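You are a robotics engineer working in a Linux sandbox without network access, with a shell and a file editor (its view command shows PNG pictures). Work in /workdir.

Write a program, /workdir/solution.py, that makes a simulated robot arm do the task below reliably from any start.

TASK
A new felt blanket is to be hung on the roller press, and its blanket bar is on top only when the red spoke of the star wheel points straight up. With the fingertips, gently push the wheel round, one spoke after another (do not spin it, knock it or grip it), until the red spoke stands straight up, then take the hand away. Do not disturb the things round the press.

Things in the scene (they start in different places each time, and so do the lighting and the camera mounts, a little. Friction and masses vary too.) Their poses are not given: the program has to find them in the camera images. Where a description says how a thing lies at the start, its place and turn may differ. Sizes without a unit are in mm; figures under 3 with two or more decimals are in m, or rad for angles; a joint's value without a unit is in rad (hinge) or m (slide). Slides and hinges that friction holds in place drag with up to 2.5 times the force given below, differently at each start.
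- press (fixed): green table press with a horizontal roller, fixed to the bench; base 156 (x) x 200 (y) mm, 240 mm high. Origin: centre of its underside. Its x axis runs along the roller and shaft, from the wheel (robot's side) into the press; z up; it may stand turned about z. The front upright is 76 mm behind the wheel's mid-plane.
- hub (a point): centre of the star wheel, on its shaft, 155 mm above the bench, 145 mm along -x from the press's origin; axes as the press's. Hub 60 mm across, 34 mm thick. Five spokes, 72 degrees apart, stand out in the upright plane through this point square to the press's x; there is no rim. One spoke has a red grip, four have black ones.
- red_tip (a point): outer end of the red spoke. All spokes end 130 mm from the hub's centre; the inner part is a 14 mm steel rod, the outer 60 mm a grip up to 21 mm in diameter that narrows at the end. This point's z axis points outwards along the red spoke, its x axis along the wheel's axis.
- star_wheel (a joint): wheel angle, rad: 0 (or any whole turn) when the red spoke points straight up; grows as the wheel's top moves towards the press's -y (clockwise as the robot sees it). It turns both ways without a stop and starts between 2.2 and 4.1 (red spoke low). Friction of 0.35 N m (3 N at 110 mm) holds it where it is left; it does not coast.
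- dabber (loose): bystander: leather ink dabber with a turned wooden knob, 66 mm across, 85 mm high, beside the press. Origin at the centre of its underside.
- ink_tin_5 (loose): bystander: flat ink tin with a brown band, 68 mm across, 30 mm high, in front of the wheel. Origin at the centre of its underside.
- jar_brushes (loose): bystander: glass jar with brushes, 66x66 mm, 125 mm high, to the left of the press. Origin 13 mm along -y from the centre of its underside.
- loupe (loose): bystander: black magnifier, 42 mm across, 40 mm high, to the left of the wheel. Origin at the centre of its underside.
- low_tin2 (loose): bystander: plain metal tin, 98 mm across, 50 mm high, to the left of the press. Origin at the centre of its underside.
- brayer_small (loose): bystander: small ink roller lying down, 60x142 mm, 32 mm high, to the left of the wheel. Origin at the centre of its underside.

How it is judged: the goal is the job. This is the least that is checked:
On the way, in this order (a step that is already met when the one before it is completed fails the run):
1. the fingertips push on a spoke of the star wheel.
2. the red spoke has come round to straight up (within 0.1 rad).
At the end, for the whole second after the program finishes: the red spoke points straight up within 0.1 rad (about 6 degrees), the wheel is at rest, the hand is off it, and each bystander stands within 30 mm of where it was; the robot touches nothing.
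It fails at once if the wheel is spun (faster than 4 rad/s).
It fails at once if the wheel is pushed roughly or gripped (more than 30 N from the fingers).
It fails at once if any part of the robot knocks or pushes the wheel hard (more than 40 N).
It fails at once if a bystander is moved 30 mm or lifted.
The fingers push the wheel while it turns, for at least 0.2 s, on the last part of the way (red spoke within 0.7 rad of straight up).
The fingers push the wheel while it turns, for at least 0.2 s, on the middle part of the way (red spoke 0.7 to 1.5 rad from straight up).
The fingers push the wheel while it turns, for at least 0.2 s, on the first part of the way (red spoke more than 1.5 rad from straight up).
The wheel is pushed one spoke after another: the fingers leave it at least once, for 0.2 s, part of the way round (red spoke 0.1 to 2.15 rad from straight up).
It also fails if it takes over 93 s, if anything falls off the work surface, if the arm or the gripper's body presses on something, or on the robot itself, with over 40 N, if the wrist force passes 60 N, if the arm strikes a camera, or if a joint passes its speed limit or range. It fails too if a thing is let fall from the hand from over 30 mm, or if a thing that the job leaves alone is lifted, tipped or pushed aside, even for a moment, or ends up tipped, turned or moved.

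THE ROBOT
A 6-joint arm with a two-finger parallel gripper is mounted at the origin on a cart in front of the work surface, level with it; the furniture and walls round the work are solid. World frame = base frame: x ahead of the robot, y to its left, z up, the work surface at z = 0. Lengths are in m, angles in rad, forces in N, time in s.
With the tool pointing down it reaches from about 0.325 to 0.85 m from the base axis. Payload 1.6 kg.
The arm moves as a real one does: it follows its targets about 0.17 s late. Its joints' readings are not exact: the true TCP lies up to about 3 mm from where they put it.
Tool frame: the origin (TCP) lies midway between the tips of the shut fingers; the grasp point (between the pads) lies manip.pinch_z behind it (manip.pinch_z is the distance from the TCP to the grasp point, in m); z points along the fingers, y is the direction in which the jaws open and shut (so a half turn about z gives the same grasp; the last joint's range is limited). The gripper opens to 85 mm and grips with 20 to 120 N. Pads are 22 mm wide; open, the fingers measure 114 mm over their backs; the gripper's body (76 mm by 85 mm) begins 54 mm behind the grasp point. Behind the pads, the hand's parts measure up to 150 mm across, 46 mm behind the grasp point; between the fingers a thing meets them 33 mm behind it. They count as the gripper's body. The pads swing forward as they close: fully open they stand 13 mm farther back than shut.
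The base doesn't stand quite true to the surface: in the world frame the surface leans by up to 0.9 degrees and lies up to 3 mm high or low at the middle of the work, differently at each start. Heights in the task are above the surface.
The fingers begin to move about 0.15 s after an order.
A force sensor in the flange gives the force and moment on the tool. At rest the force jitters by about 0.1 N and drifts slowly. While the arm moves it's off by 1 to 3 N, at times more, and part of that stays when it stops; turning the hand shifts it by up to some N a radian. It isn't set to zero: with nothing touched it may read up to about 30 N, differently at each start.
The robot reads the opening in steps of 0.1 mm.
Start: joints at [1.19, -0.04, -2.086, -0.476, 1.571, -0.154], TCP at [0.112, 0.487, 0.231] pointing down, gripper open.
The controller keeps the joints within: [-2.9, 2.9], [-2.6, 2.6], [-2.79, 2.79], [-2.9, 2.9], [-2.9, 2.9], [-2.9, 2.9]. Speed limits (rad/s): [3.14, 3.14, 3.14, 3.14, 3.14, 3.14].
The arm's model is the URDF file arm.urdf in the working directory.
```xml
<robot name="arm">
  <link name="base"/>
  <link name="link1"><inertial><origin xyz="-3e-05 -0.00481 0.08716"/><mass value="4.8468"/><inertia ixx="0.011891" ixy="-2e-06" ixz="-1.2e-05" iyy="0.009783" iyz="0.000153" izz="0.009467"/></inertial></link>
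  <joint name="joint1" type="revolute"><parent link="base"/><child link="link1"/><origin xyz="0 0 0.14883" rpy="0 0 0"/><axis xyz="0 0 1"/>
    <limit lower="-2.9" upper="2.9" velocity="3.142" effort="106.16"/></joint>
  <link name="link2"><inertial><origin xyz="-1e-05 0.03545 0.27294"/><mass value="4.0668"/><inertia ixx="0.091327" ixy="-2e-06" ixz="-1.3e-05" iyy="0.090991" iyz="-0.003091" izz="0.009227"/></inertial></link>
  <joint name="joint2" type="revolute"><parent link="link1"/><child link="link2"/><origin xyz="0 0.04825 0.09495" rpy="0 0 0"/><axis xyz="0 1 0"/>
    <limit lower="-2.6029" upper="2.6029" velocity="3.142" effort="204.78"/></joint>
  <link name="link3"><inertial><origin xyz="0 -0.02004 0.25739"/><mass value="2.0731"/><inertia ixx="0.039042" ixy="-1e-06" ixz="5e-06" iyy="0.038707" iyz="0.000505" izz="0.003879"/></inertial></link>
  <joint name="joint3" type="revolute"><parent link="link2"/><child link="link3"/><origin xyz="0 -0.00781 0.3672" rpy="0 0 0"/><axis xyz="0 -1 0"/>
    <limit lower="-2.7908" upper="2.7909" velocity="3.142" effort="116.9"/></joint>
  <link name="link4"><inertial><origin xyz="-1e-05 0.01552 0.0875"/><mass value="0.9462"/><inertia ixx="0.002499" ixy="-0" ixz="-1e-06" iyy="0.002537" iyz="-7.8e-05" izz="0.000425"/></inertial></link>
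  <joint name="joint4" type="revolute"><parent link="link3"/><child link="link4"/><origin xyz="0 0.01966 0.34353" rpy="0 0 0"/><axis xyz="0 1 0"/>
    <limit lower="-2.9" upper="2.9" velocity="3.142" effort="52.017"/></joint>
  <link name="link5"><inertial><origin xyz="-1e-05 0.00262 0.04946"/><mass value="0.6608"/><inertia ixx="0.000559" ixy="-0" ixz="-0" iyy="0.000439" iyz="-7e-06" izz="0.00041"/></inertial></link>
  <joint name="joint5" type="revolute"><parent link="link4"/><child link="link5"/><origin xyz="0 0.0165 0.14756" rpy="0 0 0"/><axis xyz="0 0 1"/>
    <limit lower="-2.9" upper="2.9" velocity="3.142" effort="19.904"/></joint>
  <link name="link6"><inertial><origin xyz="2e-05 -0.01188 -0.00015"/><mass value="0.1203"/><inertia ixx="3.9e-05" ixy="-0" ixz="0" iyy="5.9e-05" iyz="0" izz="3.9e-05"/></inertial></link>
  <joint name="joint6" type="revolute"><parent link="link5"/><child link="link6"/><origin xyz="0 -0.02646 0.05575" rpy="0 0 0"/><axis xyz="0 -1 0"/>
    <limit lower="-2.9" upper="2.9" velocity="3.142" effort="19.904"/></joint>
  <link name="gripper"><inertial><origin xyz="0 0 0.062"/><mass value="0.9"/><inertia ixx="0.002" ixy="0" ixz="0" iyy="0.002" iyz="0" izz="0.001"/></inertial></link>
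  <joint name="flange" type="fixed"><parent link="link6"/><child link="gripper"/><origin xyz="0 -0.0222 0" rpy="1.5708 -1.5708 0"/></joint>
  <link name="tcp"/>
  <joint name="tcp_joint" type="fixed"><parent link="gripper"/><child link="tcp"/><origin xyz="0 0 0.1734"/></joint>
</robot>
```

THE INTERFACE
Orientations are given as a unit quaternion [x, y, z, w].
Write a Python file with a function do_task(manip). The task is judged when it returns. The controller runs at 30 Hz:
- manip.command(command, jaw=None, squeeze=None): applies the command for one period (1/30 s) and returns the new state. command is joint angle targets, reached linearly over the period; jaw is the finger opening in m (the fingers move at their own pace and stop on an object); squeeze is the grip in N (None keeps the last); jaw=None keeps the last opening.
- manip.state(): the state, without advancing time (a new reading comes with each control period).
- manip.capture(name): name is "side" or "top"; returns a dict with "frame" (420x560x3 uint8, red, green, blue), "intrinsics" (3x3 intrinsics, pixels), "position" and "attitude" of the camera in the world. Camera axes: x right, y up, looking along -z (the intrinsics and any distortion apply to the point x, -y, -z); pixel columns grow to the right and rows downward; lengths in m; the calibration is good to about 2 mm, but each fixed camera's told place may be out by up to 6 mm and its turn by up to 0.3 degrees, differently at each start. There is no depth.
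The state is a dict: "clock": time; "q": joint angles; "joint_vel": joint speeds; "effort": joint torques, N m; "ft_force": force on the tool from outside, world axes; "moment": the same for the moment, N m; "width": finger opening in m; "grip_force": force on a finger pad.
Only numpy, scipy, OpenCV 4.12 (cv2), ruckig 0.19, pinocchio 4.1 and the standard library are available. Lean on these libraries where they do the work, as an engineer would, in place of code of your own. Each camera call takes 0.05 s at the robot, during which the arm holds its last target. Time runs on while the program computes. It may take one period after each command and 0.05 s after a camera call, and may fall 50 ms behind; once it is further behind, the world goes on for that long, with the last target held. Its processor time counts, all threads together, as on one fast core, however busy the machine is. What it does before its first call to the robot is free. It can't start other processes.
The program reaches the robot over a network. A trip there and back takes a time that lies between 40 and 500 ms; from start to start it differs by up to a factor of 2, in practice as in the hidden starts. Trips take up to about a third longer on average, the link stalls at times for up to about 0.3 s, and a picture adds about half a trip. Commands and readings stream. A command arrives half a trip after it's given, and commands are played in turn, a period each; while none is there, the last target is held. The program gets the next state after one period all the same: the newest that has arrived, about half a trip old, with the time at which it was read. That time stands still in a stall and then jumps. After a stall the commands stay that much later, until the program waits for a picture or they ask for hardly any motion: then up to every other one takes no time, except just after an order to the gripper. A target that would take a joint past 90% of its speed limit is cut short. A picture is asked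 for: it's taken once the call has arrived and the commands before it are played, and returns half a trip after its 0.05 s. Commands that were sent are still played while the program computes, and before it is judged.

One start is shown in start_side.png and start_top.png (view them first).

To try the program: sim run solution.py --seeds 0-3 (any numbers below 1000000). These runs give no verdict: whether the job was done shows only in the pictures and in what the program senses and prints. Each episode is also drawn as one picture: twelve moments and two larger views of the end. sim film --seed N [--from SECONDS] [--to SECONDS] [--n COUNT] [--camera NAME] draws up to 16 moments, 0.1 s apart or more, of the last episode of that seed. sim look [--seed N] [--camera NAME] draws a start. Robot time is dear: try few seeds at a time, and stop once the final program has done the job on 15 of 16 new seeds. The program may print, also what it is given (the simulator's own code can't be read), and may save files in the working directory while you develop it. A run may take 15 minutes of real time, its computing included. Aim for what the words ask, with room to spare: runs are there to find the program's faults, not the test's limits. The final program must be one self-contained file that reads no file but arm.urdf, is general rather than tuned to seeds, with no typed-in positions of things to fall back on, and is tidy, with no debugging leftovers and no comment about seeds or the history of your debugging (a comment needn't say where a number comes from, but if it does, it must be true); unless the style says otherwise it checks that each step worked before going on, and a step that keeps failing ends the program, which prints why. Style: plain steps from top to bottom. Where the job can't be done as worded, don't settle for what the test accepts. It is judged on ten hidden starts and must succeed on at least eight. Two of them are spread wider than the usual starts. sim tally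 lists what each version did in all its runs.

View /workdir/start_side.png

View /workdir/start_top.png

```bash
cd /workdir; ls -la; sim --help; cat arm.urdf | head -50; nproc; python3 -c "import matplotlib; print(matplotlib.__version__)"
```

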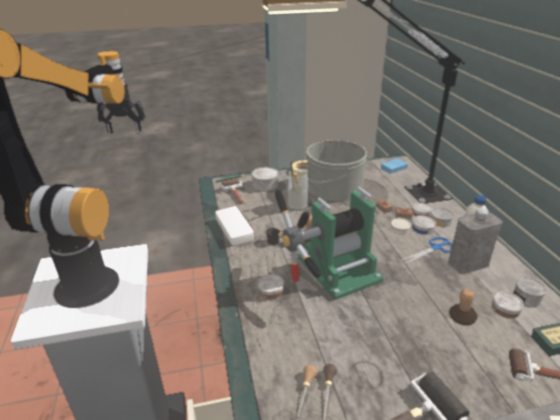

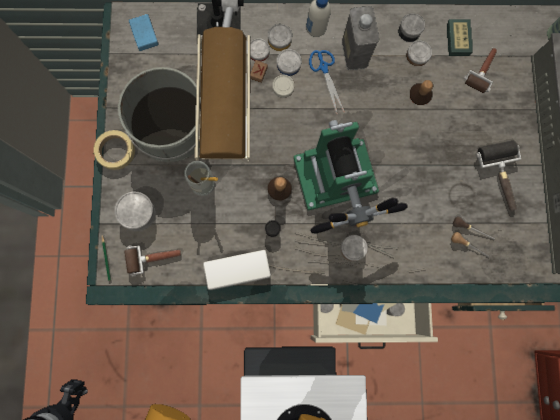

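```text
total 564
drwxr-xr-x  3 agent agent   4096 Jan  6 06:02 .
drwxr-xr-x 23 root  root    4096 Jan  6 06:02 ..
-rw-r--r--  1 agent agent   3058 Jan  1  1970 arm.urdf
drwxr-xr-x  2 agent agent   4096 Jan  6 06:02 pics
-rw-r--r--  1 agent agent 268512 Jan  1  1970 start_side.png
-rw-r--r--  1 agent agent 288809 Jan  1  1970 start_top.png
usage: sim [-h] {run,look,film,tally} ...

positional arguments:
  {run,look,film,tally}

options:
  -h, --help            show this help message and exit
<robot name="arm">
  <link name="base"/>
  <link name="link1"><inertial><origin xyz="-3e-05 -0.00481 0.08716"/><mass value="4.8468"/><inertia ixx="0.011891" ixy="-2e-06" ixz="-1.2e-05" iyy="0.009783" iyz="0.000153" izz="0.009467"/></inertial></link>
  <joint name="joint1" type="revolute"><parent link="base"/><child link="link1"/><origin xyz="0 0 0.14883" rpy="0 0 0"/><axis xyz="0 0 1"/>
    <limit lower="-2.9" upper="2.9" velocity="3.142" effort="106.16"/></joint>
  <link name="link2"><inertial><origin xyz="-1e-05 0.03545 0.27294"/><mass value="4.0668"/><inertia ixx="0.091327" ixy="-2e-06" ixz="-1.3e-05" iyy="0.090991" iyz="-0.003091" izz="0.009227"/></inertial></link>
  <joint name="joint2" type="revolute"><parent link="link1"/><child link="link2"/><origin xyz="0 0.04825 0.09495" rpy="0 0 0"/><axis xyz="0 1 0"/>
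    <limit lower="-2.6029" upper="2.6029" velocity="3.142" effort="204.78"/></joint>
  <link name="link3"><inertial><origin xyz="0 -0.02004 0.25739"/><mass value="2.0731"/><inertia ixx="0.039042" ixy="-1e-06" ixz="5e-06" iyy="0.038707" iyz="0.000505" izz="0.003879"/></inertial></link>
  <joint name="joint3" type="revolute"><parent link="link2"/><child link="link3"/><origin xyz="0 -0.00781 0.3672" rpy="0 0 0"/><axis xyz="0 -1 0"/>
    <limit lower="-2.7908" upper="2.7909" velocity="3.142" effort="116.9"/></joint>
  <link name="link4"><inertial><origin xyz="-1e-05 0.01552 0.0875"/><mass value="0.9462"/><inertia ixx="0.002499" ixy="-0" ixz="-1e-06" iyy="0.002537" iyz="-7.8e-05" izz="0.000425"/></inertial></link>
  <joint name="joint4" type="revolute"><parent link="link3"/><child link="link4"/><origin xyz="0 0.01966 0.34353" rpy="0 0 0"/><axis xyz="0 1 0"/>
    <limit lower="-2.9" upper="2.9" velocity="3.142" effort="52.017"/></joint>
  <link name="link5"><inertial><origin xyz="-1e-05 0.00262 0.04946"/><mass value="0.6608"/><inertia ixx="0.000559" ixy="-0" ixz="-0" iyy="0.000439" iyz="-7e-06" izz="0.00041"/></inertial></link>
  <joint name="joint5" type="revolute"><parent link="link4"/><child link="link5"/><origin xyz="0 0.0165 0.14756" rpy="0 0 0"/><axis xyz="0 0 1"/>
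    <limit lower="-2.9" upper="2.9" velocity="3.142" effort="19.904"/></joint>
  <link name="link6"><inertial><origin xyz="2e-05 -0.01188 -0.00015"/><mass value="0.1203"/><inertia ixx="3.9e-05" ixy="-0" ixz="0" iyy="5.9e-05" iyz="0" izz="3.9e-05"/></inertial></link>
  <joint name="joint6" type="revolute"><parent link="link5"/><child link="link6"/><origin xyz="0 -0.02646 0.05575" rpy="0 0 0"/><axis xyz="0 -1 0"/>
    <limit lower="-2.9" upper="2.9" velocity="3.142" effort="19.904"/></joint>
  <link name="gripper"><inertial><origin xyz="0 0 0.062"/><mass value="0.9"/><inertia ixx="0.002" ixy="0" ixz="0" iyy="0.002" iyz="0" izz="0.001"/></inertial></link>
  <joint name="flange" type="fixed"><parent link="link6"/><child link="gripper"/><origin xyz="0 -0.0222 0" rpy="1.5708 -1.5708 0"/></joint>
  <link name="tcp"/>
  <joint name="tcp_joint" type="fixed"><parent link="gripper"/><child link="tcp"/><origin xyz="0 0 0.1734"/></joint>
</robot>4
Traceback (most recent call last):
  File "<string>", line 1, in <module>
    import matplotlib; print(matplotlib.__version__)
    ^^^^^^^^^^^^^^^^^
ModuleNotFoundError: No module named 'matplotlib'
```

```bash
cd /workdir; for c in run look film tally; do sim $c --help; done; ls pics; sim look --seed 1; sim look --seed 2; ls pics
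```

```text
usage: sim run [-h] [--seeds SEEDS] [--film] program

positional arguments:
  program

options:
  -h, --help     show this help message and exit
  --seeds SEEDS
  --film
usage: sim look [-h] [--seed SEED] [--camera CAMERA]

options:
  -h, --help       show this help message and exit
  --seed SEED
  --camera CAMERA
usage: sim film [-h] [--seed SEED] [--from START] [--to STOP] [--n N]
                [--camera CAMERA]

options:
  -h, --help       show this help message and exit
  --seed SEED
  --from START
  --to STOP
  --n N
  --camera CAMERA
usage: sim tally [-h] [program]

positional arguments:
  program

options:
  -h, --help  show this help message and exit
picture: /workdir/pics/look_1.png
picture: /workdir/pics/look_2.png
look_1.png
look_2.png
```

View /workdir/pics/look_1.png

View /workdir/pics/look_2.png

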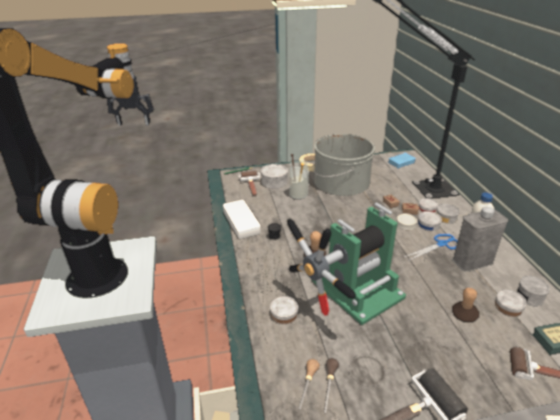

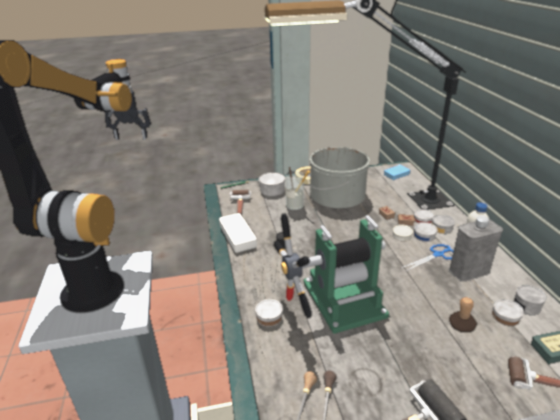

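```bash
cd /workdir; mkdir -p data; cat > grab.py <<'E'
import pickle, glob, numpy as np
def do_task(manip):
    d={n:manip.capture(n) for n in ("side","top")}
    s=manip.state()
    import time
    k="%d"%(abs(hash(d['top']['frame'].tobytes()))%10**8)
    pickle.dump(d,open(f"data/g_{k}.pkl","wb"))
    print(k, manip.pinch_z, s)
    for n in d: print(n,{a:b for a,b in d[n].items() if a!='frame'})
E
time sim run grab.py --seeds 0-11; ls data pics
```

```text
seed 0: ran (2.0 s)
  peaks (forces smoothed over 0.04 s; joint_speed as a share of its limit): {'wrist_N': 0.02, 'joint_speed': 0.0}
  printed:
    14617699 0.0187 {'clock': 0.6083, 'q': array([ 1.19038553, -0.03980422, -2.08631379, -0.47341355,  1.57180731,
           -0.15379628]), 'joint_vel': array([-1.20918242e-03,  7.11763020e-04, -1.10891128e-03,  1.25174577e-04,
           -6.38780690e-04,  3.37618719e-05]), 'effort': array([-1.56094306e-02, -2.01562957e+01,  1.96224540e+01, -4.28071919e+00,
           -2.19653547e-03,  1.09590922e-03]), 'ft_force': array([ 2.9459141 ,  4.55183565, -7.65826974]), 'moment': array([ 0.10997662, -0.16313572, -0.04886122]), 'grip_force': 0.0, 'width': 0.08535}
    side {'intrinsics': array([[445.82225012,   0.        , 284.16253291],
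           [  0.        , 445.82225012, 209.29839026],
           [  0.        ,   0.        ,   1.        ]]), 'position': array([ 0.31008646, -1.01981969,  0.79842349]), 'attitude': array([ 0.48769454, -0.04497951, -0.10302241,  0.86574665])}
    top {'intrinsics': array([[532.01334327,   0.        , 278.21960157],
           [  0.        , 532.01334327, 207.76841217],
           [  0.        ,   0.        ,   1.        ]]), 'position': array([0.35099089, 0.08962768, 1.4143279 ]), 'attitude': array([ 0.05919445, -0.05473429, -0.70405834,  0.70555087])}
seed 1: ran (1.99 s)
  peaks (forces smoothed over 0.04 s; joint_speed as a share of its limit): {'wrist_N': 0.04, 'joint_speed': 0.0}
  printed:
    2344237 0.0187 {'clock': 0.6, 'q': array([ 1.19132718, -0.03796689, -2.08871202, -0.47343446,  1.57255706,
           -0.15379881]), 'joint_vel': array([-1.30298461e-03,  5.41015980e-05, -4.44748606e-04,  1.75616845e-03,
           -6.73648800e-04, -5.50572748e-04]), 'effort': array([-2.13602841e-01, -1.51802053e+01,  1.65530608e+01, -4.27679161e+00,
           -3.54553772e-02,  6.36772809e-04]), 'ft_force': array([ 0.39101763, -4.99748014, -1.88985988]), 'moment': array([-0.04877101,  0.01674085, -0.05355159]), 'grip_force': 0.0, 'width': 0.08535}
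    side {'intrinsics': array([[445.82225012,   0.        , 284.16253291],
           [  0.        , 445.82225012, 209.29839026],
           [  0.        ,   0.        ,   1.        ]]), 'position': array([ 0.33777518, -1.00744142,  0.83155007]), 'attitude': array([ 0.46862076, -0.03896977, -0.09603522,  0.8772988 ])}
    top {'intrinsics': array([[532.01334327,   0.        , 278.21960157],
           [  0.        , 532.01334327, 207.76841217],
           [  0.        ,   0.        ,   1.        ]]), 'position': array([0.36788925, 0.0919013 , 1.40926816]), 'attitude': array([-0.04179245,  0.04626377,  0.71232137, -0.69907891])}
seed 2: ran (2.1 s)
  peaks (forces smoothed over 0.04 s; joint_speed as a share of its limit): {'wrist_N': 0.01, 'joint_speed': 0.0}
  printed:
    6771299 0.0187 {'clock': 0.675, 'q': array([ 1.19006447, -0.03980761, -2.08868141, -0.47339978,  1.57178445,
           -0.15379606]), 'joint_vel': array([ 0.0014559 , -0.00096193,  0.0016625 , -0.00092079, -0.00031974,
           -0.00140099]), 'effort': array([ 4.20000832e-02, -2.01994482e+01,  1.64555749e+01, -4.26247310e+00,
           -5.42446709e-03,  1.00963805e-02]), 'ft_force': array([-0.23621086, -1.43226223, -7.03394784]), 'moment': array([ 0.04878775,  0.10582127, -0.03338617]), 'grip_force': 0.0, 'width': 0.08535}
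    side {'intrinsics': array([[445.82225012,   0.        , 284.16253291],
           [  0.        , 445.82225012, 209.29839026],
           [  0.        ,   0.        ,   1.        ]]), 'position': array([ 0.33038435, -1.02167627,  0.81051111]), 'attitude': array([ 0.49155035, -0.04610093, -0.09572198,  0.86434383])}
    top {'intrinsics': array([[532.01334327,   0.        , 278.21960157],
           [  0.        , 532.01334327, 207.76841217],
           [  0.        ,   0.        ,   1.        ]]), 'position': array([0.3328835 , 0.06828268, 1.43463894]), 'attitude': array([-0.06187359,  0.05093025,  0.71550708, -0.69399379])}
seed 3: ran (1.89 s)
  peaks (forces smoothed over 0.04 s; joint_speed as a share of its limit): {'wrist_N': 0.04, 'joint_speed': 0.0}
  printed:
    99938305 0.0187 {'clock': 0.5167, 'q': array([ 1.18904544, -0.03800116, -2.08871302, -0.4734195 ,  1.57064022,
           -0.1538034 ]), 'joint_vel': array([ 0.00080102,  0.0001005 , -0.0004248 , -0.00138595, -0.00066419,
            0.00013814]), 'effort': array([ 2.44852959e-01, -1.54321980e+01,  1.64609090e+01, -4.26823701e+00,
            2.68488203e-02,  3.42497757e-03]), 'ft_force': array([1.98808707, 0.3538766 , 0.80014845]), 'moment': array([ 0.02160914, -0.03012475, -0.00380088]), 'grip_force': 0.0, 'width': 0.08535}
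    side {'intrinsics': array([[445.82225012,   0.        , 284.16253291],
           [  0.        , 445.82225012, 209.29839026],
           [  0.        ,   0.        ,   1.        ]]), 'position': array([ 0.29737303, -1.01914861,  0.80903555]), 'attitude': array([ 0.48028581, -0.06650836, -0.08035576,  0.87088755])}
    top {'intrinsics': array([[532.01334327,   0.        , 278.21960157],
           [  0.        , 532.01334327, 207.76841217],
           [  0.        ,   0.        ,   1.        ]]), 'position': array([0.33065672, 0.0766266 , 1.42528937]), 'attitude': array([-0.05901212,  0.05337596,  0.70943325, -0.7002664 ])}
seed 4: ran (1.89 s)
  peaks (forces smoothed over 0.04 s; joint_speed as a share of its limit): {'wrist_N': 0.01, 'joint_speed': 0.0}
  printed:
    40553285 0.0187 {'clock': 0.5167, 'q': array([ 1.19137113, -0.03980201, -2.08870288, -0.47342845,  1.57249288,
           -0.15378009]), 'joint_vel': array([-0.00037531, -0.00070543,  0.00012821,  0.0003199 ,  0.00017697,
            0.00054796]), 'effort': array([-1.48928759e-01, -1.98279857e+01,  1.65704137e+01, -4.27409869e+00,
           -9.51995985e-03,  4.05933488e-03]), 'ft_force': array([-6.42132907, -0.84499346, -1.71437179]), 'moment': array([-0.00626451,  0.19846812, -0.07881248]), 'grip_force': 0.0, 'width': 0.08535}
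    side {'intrinsics': array([[445.82225012,   0.        , 284.16253291],
           [  0.        , 445.82225012, 209.29839026],
           [  0.        ,   0.        ,   1.        ]]), 'position': array([ 0.32382726, -1.00464823,  0.83653073]), 'attitude': array([ 0.47581994, -0.05452178, -0.08959516,  0.87326712])}
    top {'intrinsics': array([[532.01334327,   0.        , 278.21960157],
           [  0.        , 532.01334327, 207.76841217],
           [  0.        ,   0.        ,   1.        ]]), 'position': array([0.36497458, 0.09267087, 1.40827492]), 'attitude': array([-0.05138278,  0.05791337,  0.71619051, -0.69359715])}
seed 5: ran (1.85 s)
  peaks (forces smoothed over 0.04 s; joint_speed as a share of its limit): {'wrist_N': 0.01, 'joint_speed': 0.0}
  printed:
    19513723 0.0187 {'clock': 0.475, 'q': array([ 1.19038164, -0.0398038 , -2.08631821, -0.47342254,  1.57250486,
           -0.1537871 ]), 'joint_vel': array([-2.33335859e-05, -1.64311081e-04,  1.37154845e-03, -1.30367279e-03,
            1.21544144e-03,  1.84720148e-03]), 'effort': array([-1.77661569e-02, -2.02461588e+01,  1.95766822e+01, -4.27153827e+00,
            8.63386736e-04, -9.55681291e-04]), 'ft_force': array([ 0.85847855, -5.63749452, -1.1199999 ]), 'moment': array([-0.32797312, -0.09627254,  0.21278369]), 'grip_force': 0.0, 'width': 0.08535}
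    side {'intrinsics': array([[445.82225012,   0.        , 284.16253291],
           [  0.        , 445.82225012, 209.29839026],
           [  0.        ,   0.        ,   1.        ]]), 'position': array([ 0.33863936, -1.02870973,  0.798859  ]), 'attitude': array([ 0.49149256, -0.03805127, -0.08770315,  0.86561846])}
    top {'intrinsics': array([[532.01334327,   0.        , 278.21960157],
           [  0.        , 532.01334327, 207.76841217],
           [  0.        ,   0.        ,   1.        ]]), 'position': array([0.3274101 , 0.07066282, 1.43277643]), 'attitude': array([-0.06315625,  0.05591618,  0.7118384 , -0.69725946])}
seed 6: ran (1.81 s)
  peaks (forces smoothed over 0.04 s; joint_speed as a share of its limit): {'wrist_N': 0.02, 'joint_speed': 0.0}
  printed:
    69396338 0.0187 {'clock': 0.4333, 'q': array([ 1.19137062, -0.03979557, -2.08872034, -0.47343827,  1.57253299,
           -0.15380306]), 'joint_vel': array([-0.00022733,  0.00206652, -0.00031481,  0.00114266, -0.00118966,
            0.00069699]), 'effort': array([-1.76794659e-01, -1.99320418e+01,  1.65311543e+01, -4.26875645e+00,
           -2.39669185e-02,  5.51299062e-03]), 'ft_force': array([-2.20362735,  6.87216079,  0.70772754]), 'moment': array([0.17513254, 0.05755058, 0.08736908]), 'grip_force': 0.0, 'width': 0.08535}
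    side {'intrinsics': array([[445.82225012,   0.        , 284.16253291],
           [  0.        , 445.82225012, 209.29839026],
           [  0.        ,   0.        ,   1.        ]]), 'position': array([ 0.32161125, -1.02034276,  0.83112352]), 'attitude': array([ 0.48100035, -0.04769348, -0.09188549,  0.87058661])}
    top {'intrinsics': array([[532.01334327,   0.        , 278.21960157],
           [  0.        , 532.01334327, 207.76841217],
           [  0.        ,   0.        ,   1.        ]]), 'position': array([0.35015248, 0.06666359, 1.43912842]), 'attitude': array([ 0.05258167, -0.04852941, -0.69701038,  0.71348202])}
seed 7: ran (1.92 s)
  peaks (forces smoothed over 0.04 s; joint_speed as a share of its limit): {'wrist_N': 0.02, 'joint_speed': 0.0}
  printed:
    17982683 0.0187 {'clock': 0.525, 'q': array([ 1.18905803, -0.03979553, -2.08867895, -0.47342219,  1.57003109,
           -0.15380811]), 'joint_vel': array([ 7.70462796e-05,  5.17088382e-04, -2.37291124e-04,  4.99238244e-04,
           -1.10669827e-03, -1.60513844e-03]), 'effort': array([ 9.83787810e-02, -2.02784578e+01,  1.64408323e+01, -4.25237749e+00,
            4.08133231e-03, -7.57206206e-03]), 'ft_force': array([ 1.43593521, -4.46592484,  0.48945839]), 'moment': array([-0.09658746, -0.00923701,  0.01622262]), 'grip_force': 0.0, 'width': 0.08535}
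    side {'intrinsics': array([[445.82225012,   0.        , 284.16253291],
           [  0.        , 445.82225012, 209.29839026],
           [  0.        ,   0.        ,   1.        ]]), 'position': array([ 0.30610613, -1.04178439,  0.78518428]), 'attitude': array([ 0.49519971, -0.05830015, -0.07859368,  0.86325047])}
    top {'intrinsics': array([[532.01334327,   0.        , 278.21960157],
           [  0.        , 532.01334327, 207.76841217],
           [  0.        ,   0.        ,   1.        ]]), 'position': array([0.34185237, 0.08257095, 1.40379495]), 'attitude': array([-0.04858724,  0.05853   ,  0.71024958, -0.69982788])}
seed 8: ran (2.07 s)
  peaks (forces smoothed over 0.04 s; joint_speed as a share of its limit): {'wrist_N': 0.01, 'joint_speed': 0.0}
  printed:
    3578413 0.0187 {'clock': 0.6667, 'q': array([ 1.19136406, -0.03799459, -2.08629887, -0.47338845,  1.57219356,
           -0.15382578]), 'joint_vel': array([ 0.00130854,  0.00019833,  0.00246269,  0.00082873, -0.00150986,
           -0.000528  ]), 'effort': array([-9.32265011e-02, -1.52355126e+01,  1.96840170e+01, -4.28482389e+00,
           -1.34639526e-03, -1.54076299e-03]), 'ft_force': array([-0.03072159, -0.15491796,  4.48558829]), 'moment': array([-0.05218946,  0.05626305,  0.00526778]), 'grip_force': 0.0, 'width': 0.08535}
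    side {'intrinsics': array([[445.82225012,   0.        , 284.16253291],
           [  0.        , 445.82225012, 209.29839026],
           [  0.        ,   0.        ,   1.        ]]), 'position': array([ 0.34267643, -1.00398783,  0.8240656 ]), 'attitude': array([ 0.47246646, -0.04335457, -0.1024446 ,  0.87430025])}
    top {'intrinsics': array([[532.01334327,   0.        , 278.21960157],
           [  0.        , 532.01334327, 207.76841217],
           [  0.        ,   0.        ,   1.        ]]), 'position': array([0.33332431, 0.09736846, 1.42637808]), 'attitude': array([-0.05441698,  0.06404746,  0.71427923, -0.6947963 ])}
seed 9: ran (2.02 s)
  peaks (forces smoothed over 0.04 s; joint_speed as a share of its limit): {'wrist_N': 0.01, 'joint_speed': 0.0}
  printed:
    8100197 0.0187 {'clock': 0.6167, 'q': array([ 1.19136083, -0.03978297, -2.08870703, -0.47343738,  1.57252197,
           -0.15380811]), 'joint_vel': array([ 0.0009819 , -0.00032657, -0.00061264,  0.00054485, -0.0001217 ,
           -0.00027543]), 'effort': array([-1.65369445e-01, -1.97665857e+01,  1.65900214e+01, -4.27282388e+00,
           -2.34573528e-03,  1.10031748e-02]), 'ft_force': array([-2.60421438, -1.61555401, -3.20482646]), 'moment': array([ 0.03560237, -0.06753262,  0.00132913]), 'grip_force': 0.0, 'width': 0.08535}
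    side {'intrinsics': array([[445.82225012,   0.        , 284.16253291],
           [  0.        , 445.82225012, 209.29839026],
           [  0.        ,   0.        ,   1.        ]]), 'position': array([ 0.33687584, -1.02848327,  0.81920596]), 'attitude': array([ 0.48370005, -0.04860883, -0.08309953,  0.86992293])}
    top {'intrinsics': array([[532.01334327,   0.        , 278.21960157],
           [  0.        , 532.01334327, 207.76841217],
           [  0.        ,   0.        ,   1.        ]]), 'position': array([0.33904753, 0.09201501, 1.43231205]), 'attitude': array([ 0.05988235, -0.05473346, -0.7014222 ,  0.70811387])}
seed 10: ran (1.85 s)
  peaks (forces smoothed over 0.04 s; joint_speed as a share of its limit): {'wrist_N': 0.01, 'joint_speed': 0.0}
  printed:
    54431689 0.0187 {'clock': 0.4667, 'q': array([ 1.19136047, -0.03798178, -2.08628225, -0.47342403,  1.57252828,
           -0.15380978]), 'joint_vel': array([-7.74828275e-04, -2.64696609e-04,  7.27249645e-04, -5.30765618e-05,
           -9.64113524e-05, -9.14982433e-04]), 'effort': array([-1.82001407e-01, -1.53275782e+01,  1.96486865e+01, -4.28618437e+00,
           -2.61331138e-02, -5.81854506e-03]), 'ft_force': array([2.02908979, 8.411037  , 4.77555161]), 'moment': array([-0.3162439 , -0.05955078,  0.24113733]), 'grip_force': 0.0, 'width': 0.08535}
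    side {'intrinsics': array([[445.82225012,   0.        , 284.16253291],
           [  0.        , 445.82225012, 209.29839026],
           [  0.        ,   0.        ,   1.        ]]), 'position': array([ 0.33268018, -0.99743868,  0.80238234]), 'attitude': array([ 0.4868514 , -0.04927508, -0.07658239,  0.86872482])}
    top {'intrinsics': array([[532.01334327,   0.        , 278.21960157],
           [  0.        , 532.01334327, 207.76841217],
           [  0.        ,   0.        ,   1.        ]]), 'position': array([0.35429739, 0.07722529, 1.44099038]), 'attitude': array([-0.04869421,  0.05334262,  0.71532948, -0.69504472])}
seed 11: ran (1.82 s)
  peaks (forces smoothed over 0.04 s; joint_speed as a share of its limit): {'wrist_N': 0.01, 'joint_speed': 0.0}
  printed:
    33524939 0.0187 {'clock': 0.4583, 'q': array([ 1.18905537, -0.03980994, -2.0862991 , -0.47339975,  1.57047236,
           -0.15381635]), 'joint_vel': array([-0.00025516,  0.00195204, -0.0020788 ,  0.00252953,  0.00022476,
           -0.00127214]), 'effort': array([ 9.58934921e-02, -1.99229279e+01,  1.97029909e+01, -4.30540816e+00,
           -9.53417664e-03,  1.84394109e-03]), 'ft_force': array([-3.77934706,  2.58937051, -3.11879239]), 'moment': array([-0.0538595, -0.0188644,  0.032841 ]), 'grip_force': 0.0, 'width': 0.08535}
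    side {'intrinsics': array([[445.82225012,   0.        , 284.16253291],
           [  0.        , 445.82225012, 209.29839026],
           [  0.        ,   0.        ,   1.        ]]), 'position': array([ 0.31041952, -1.01182185,  0.81121941]), 'attitude': array([ 0.48916362, -0.05734101, -0.07964121,  0.86665347])}
    top {'intrinsics': array([[532.01334327,   0.        , 278.21960157],
           [  0.        , 532.01334327, 207.76841217],
           [  0.        ,   0.        ,   1.        ]]), 'position': array([0.31973919, 0.09455859, 1.40088419]), 'attitude': array([ 0.06347883, -0.06693822, -0.70040187,  0.70776192])}
12 run
data:
g_14617699.pkl
g_17982683.pkl
g_19513723.pkl
g_2344237.pkl
g_33524939.pkl
g_3578413.pkl
g_40553285.pkl
g_54431689.pkl
g_6771299.pkl
g_69396338.pkl
g_8100197.pkl
g_99938305.pkl

pics:
look_1.png
look_2.png

real	0m54.545s
user	0m0.077s
sys	0m0.016s
```

```bash
cd /workdir; i=0; for k in 14617699 2344237 6771299 99938305 40553285 19513723 69396338 17982683 3578413 8100197 54431689 33524939; do mv data/g_$k.pkl data/s$i.pkl; i=$((i+1)); done
cat > mont.py <<'E'
import pickle,cv2,numpy as np
for n,(x0,y0,w,h) in dict(side=(220,160,200,180),top=(250,110,200,180)).items():
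    T=[]
    for i in range(12):
        f=pickle.load(open(f'data/s{i}.pkl','rb'))[n]['frame'][y0:y0+h,x0:x0+w,::-1]
        f=cv2.resize(f,None,fx=2.4,fy=2.4,interpolation=cv2.INTER_CUBIC); cv2.putText(f,str(i),(5,20),0,.7,(0,255,255),2);T.append(f)
    cv2.imwrite(f'pics/m_{n}.png',np.vstack([np.hstack(T[i:i+4]) for i in (0,4,8)]))
E
python3 mont.py
```

View /workdir/pics/m_side.png

View /workdir/pics/m_top.png

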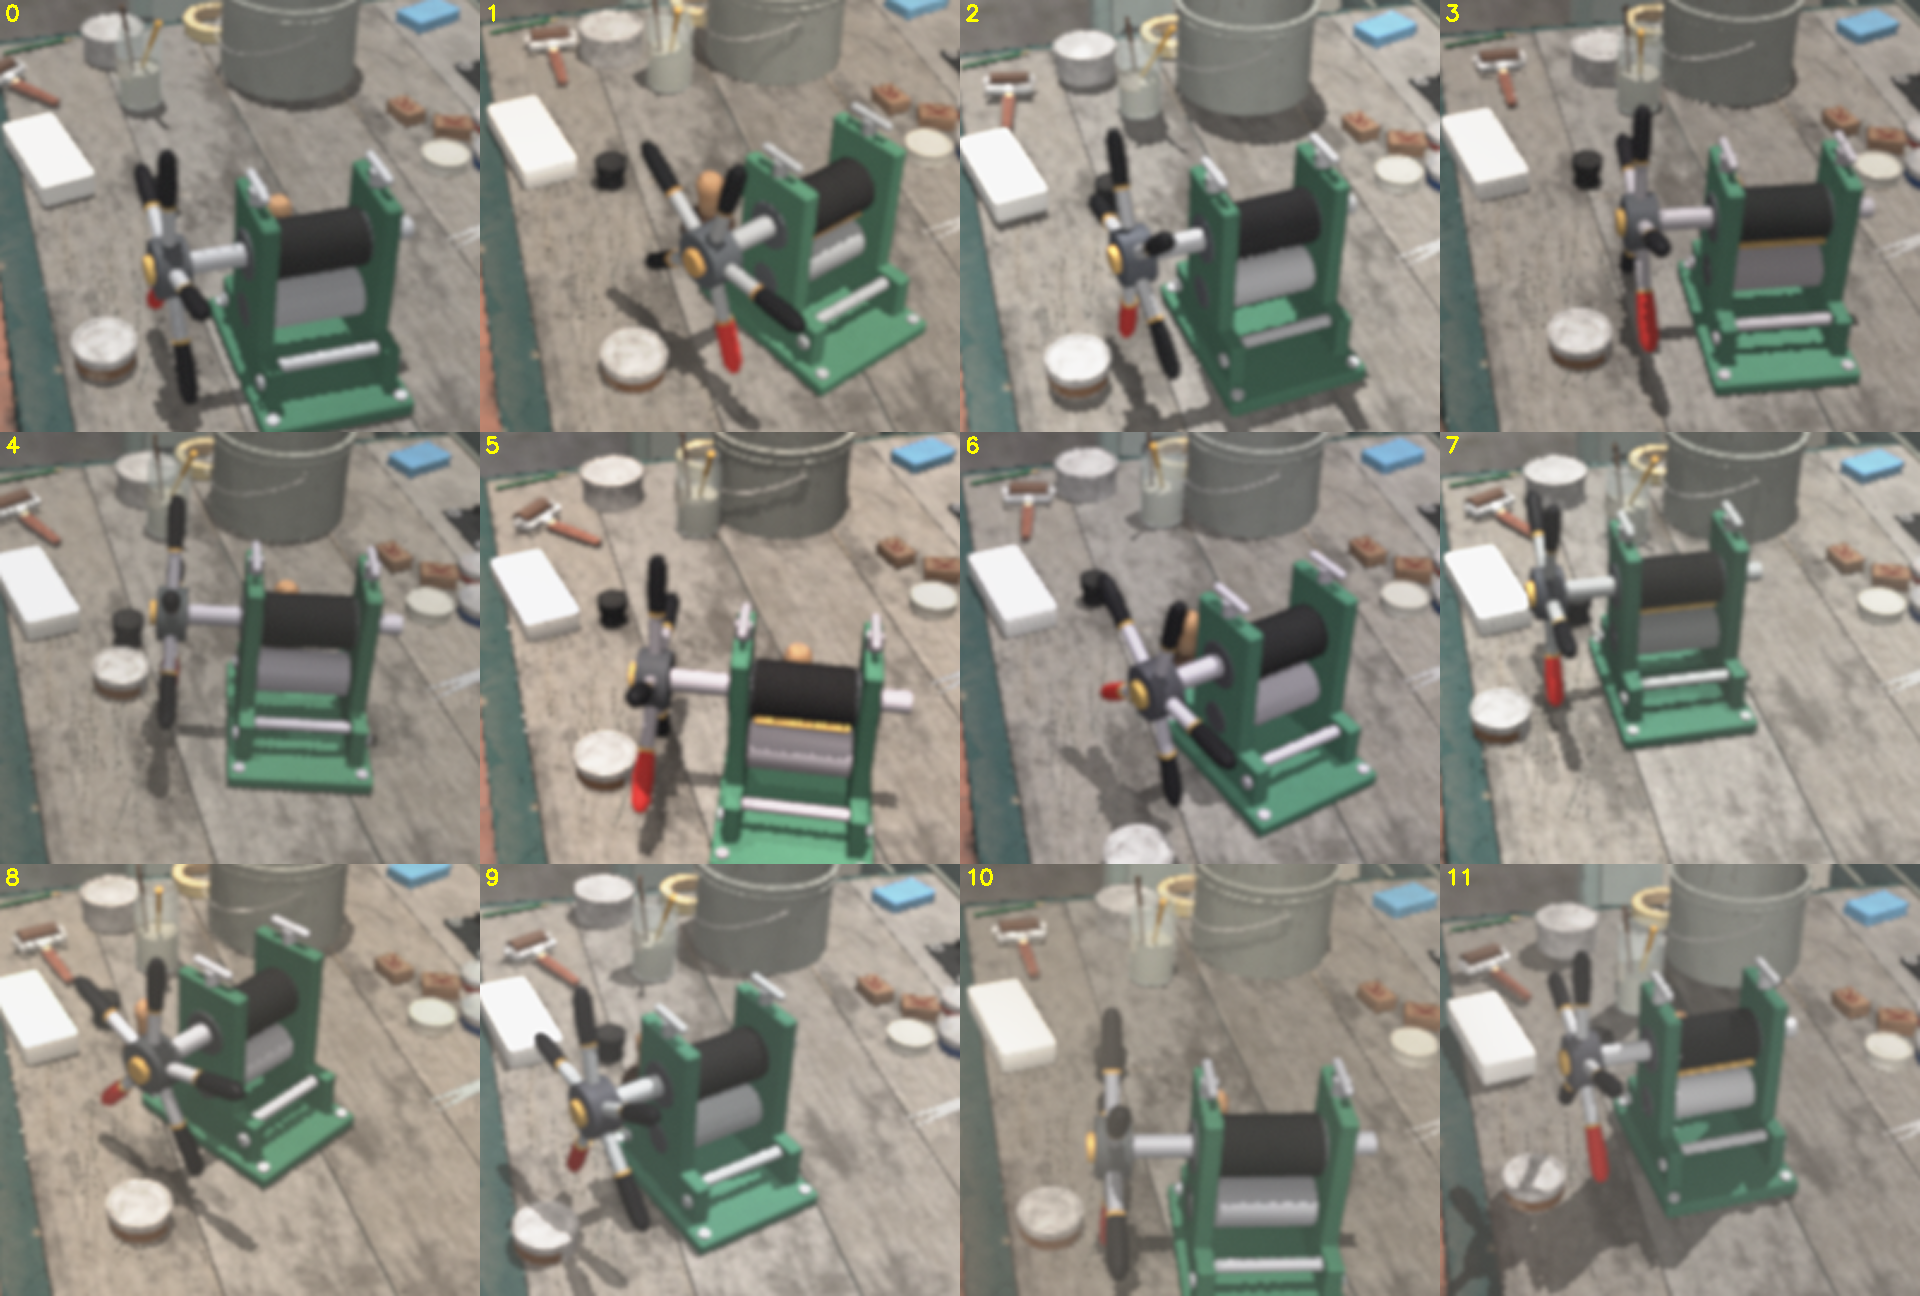

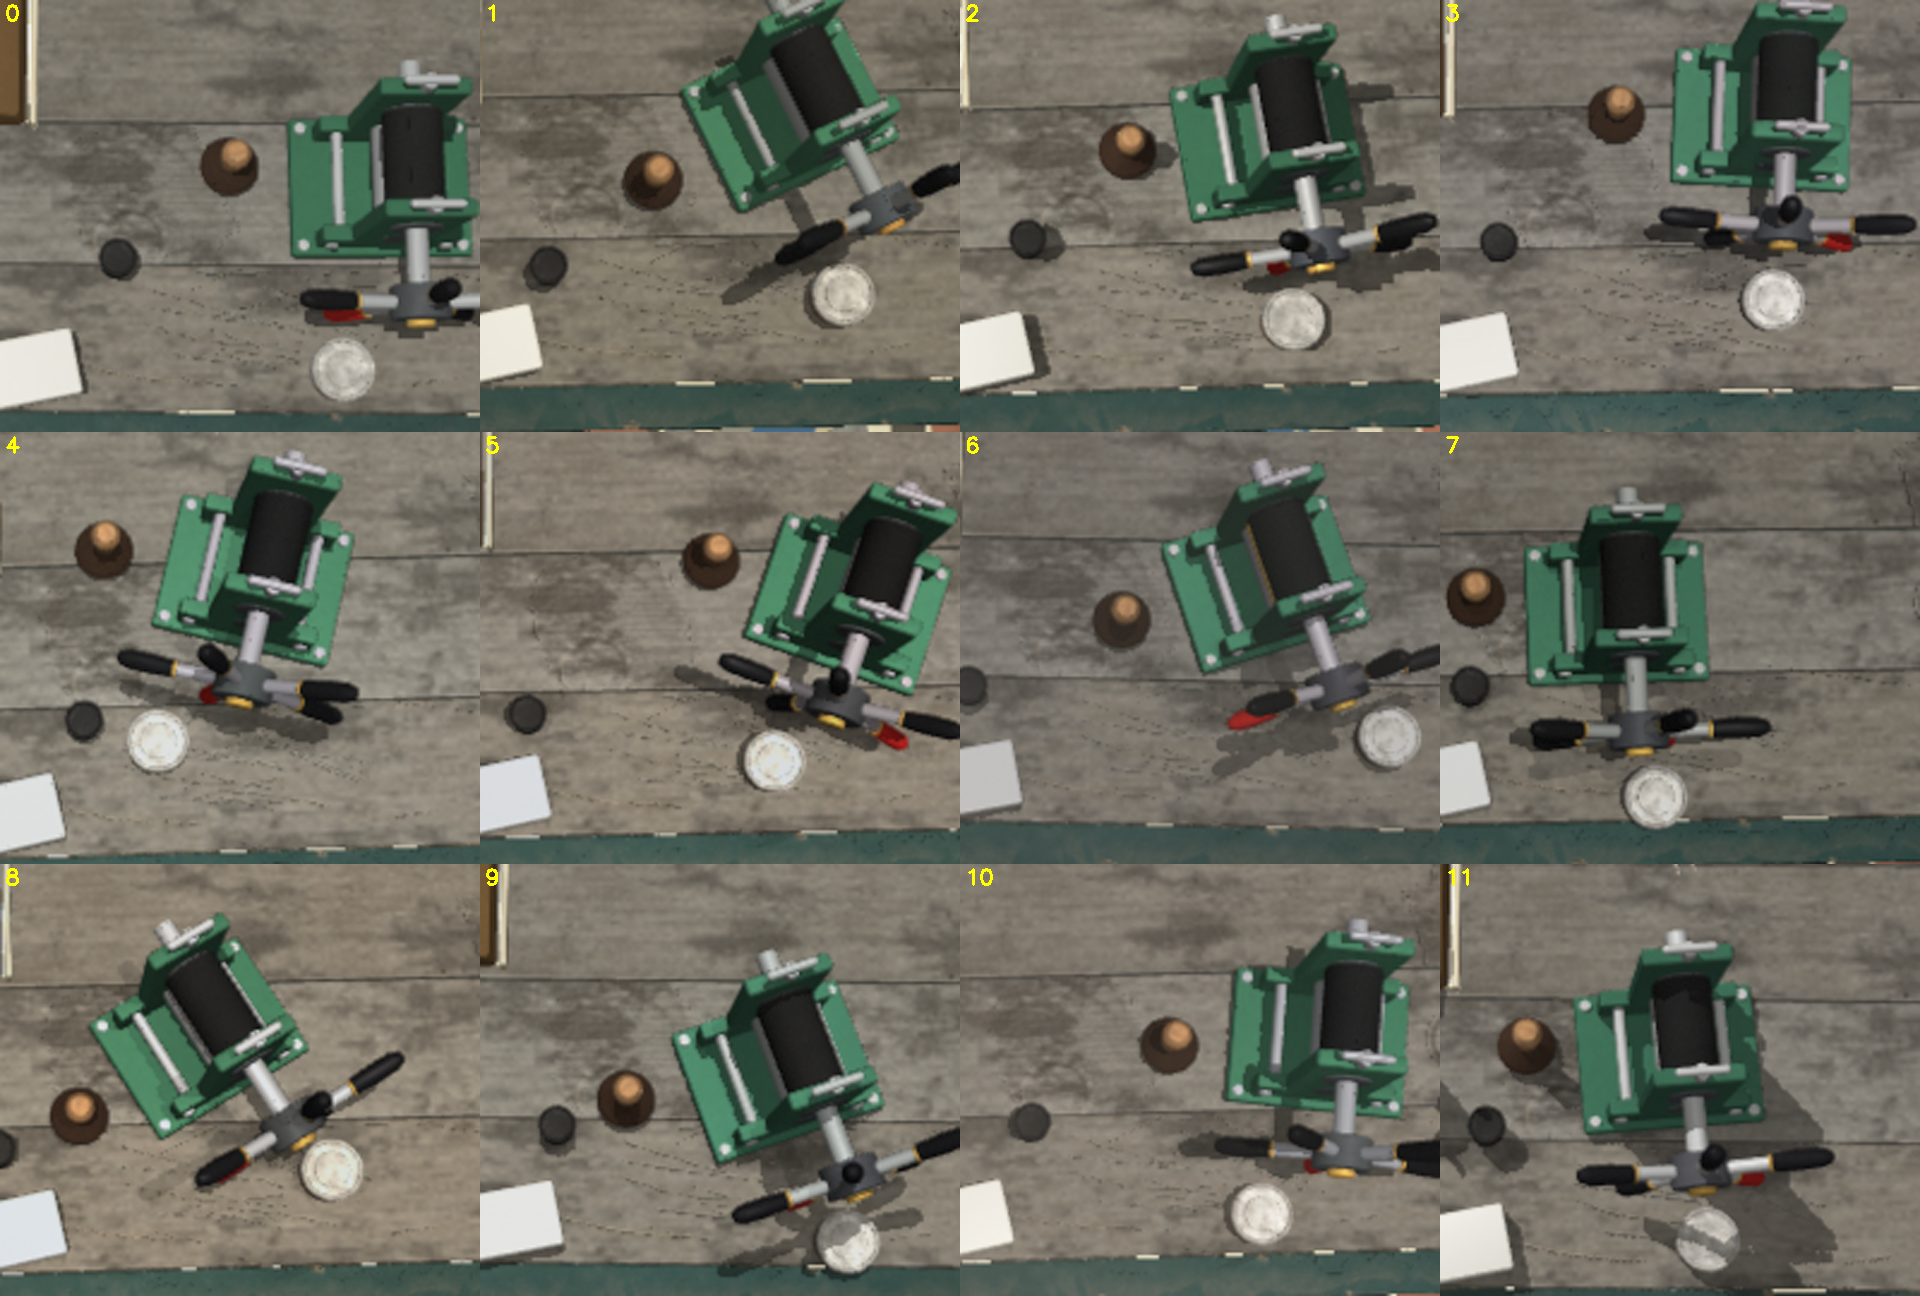

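```bash
cd /workdir; cat > z.py <<'E'
import pickle,cv2,numpy as np
from scipy.spatial.transform import Rotation as R
T=[]
for i,n,x0,y0 in [(1,'side',270,195),(3,'top',330,100),(5,'side',265,205),(8,'top',280,120)]:
    f=pickle.load(open(f'data/s{i}.pkl','rb'))[n]['frame'][y0:y0+140,x0:x0+140,::-1]
    T.append(cv2.resize(f,None,fx=6,fy=6,interpolation=cv2.INTER_CUBIC))
cv2.imwrite('pics/z.png',np.vstack([np.hstack(T[:2]),np.hstack(T[2:])]))
def ray(c,u,v):
    K=c['intrinsics'];d=np.array([(u-K[0,2])/K[0,0],-(v-K[1,2])/K[1,1],-1]);return c['position'],R.from_quat(c['attitude']).apply(d)
hp={0:(420,303),1:(885,208),2:(1318,245),3:(1785,225),4:(243,682),5:(838,703),6:(1343,685),7:(1640,730),8:(295,1125),9:(852,1178),10:(1342,1152),11:(1702,1170)}
for i,(u,v) in hp.items():
    c=pickle.load(open(f'data/s{i}.pkl','rb'))['top'];o,d=ray(c,250+(u%480)/2.4,110+(v%432)/2.4);print(i,(o+d*(0.155-o[2])/d[2]).round(3))
c=pickle.load(open(f'data/s2.pkl','rb'))
cv2.imwrite('pics/z2.png',cv2.resize(np.hstack([c['side']['frame'],c['top']['frame']])[...,::-1],None,fx=1.6,fy=1.6))
E
python3 z.py
```

View /workdir/pics/z.png

View /workdir/pics/z2.png

```text
0 [ 0.488 -0.251  0.155]
1 [ 0.545 -0.253  0.155]
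2 [ 0.519 -0.208  0.155]
3 [ 0.541 -0.194  0.155]
4 [ 0.539 -0.096  0.155]
5 [ 0.502 -0.21   0.155]
6 [ 0.524 -0.243  0.155]
7 [ 0.468 -0.066  0.155]
8 [ 0.515 -0.151  0.155]
9 [ 0.47  -0.203  0.155]
10 [ 0.478 -0.251  0.155]
11 [ 0.483 -0.102  0.155]
```

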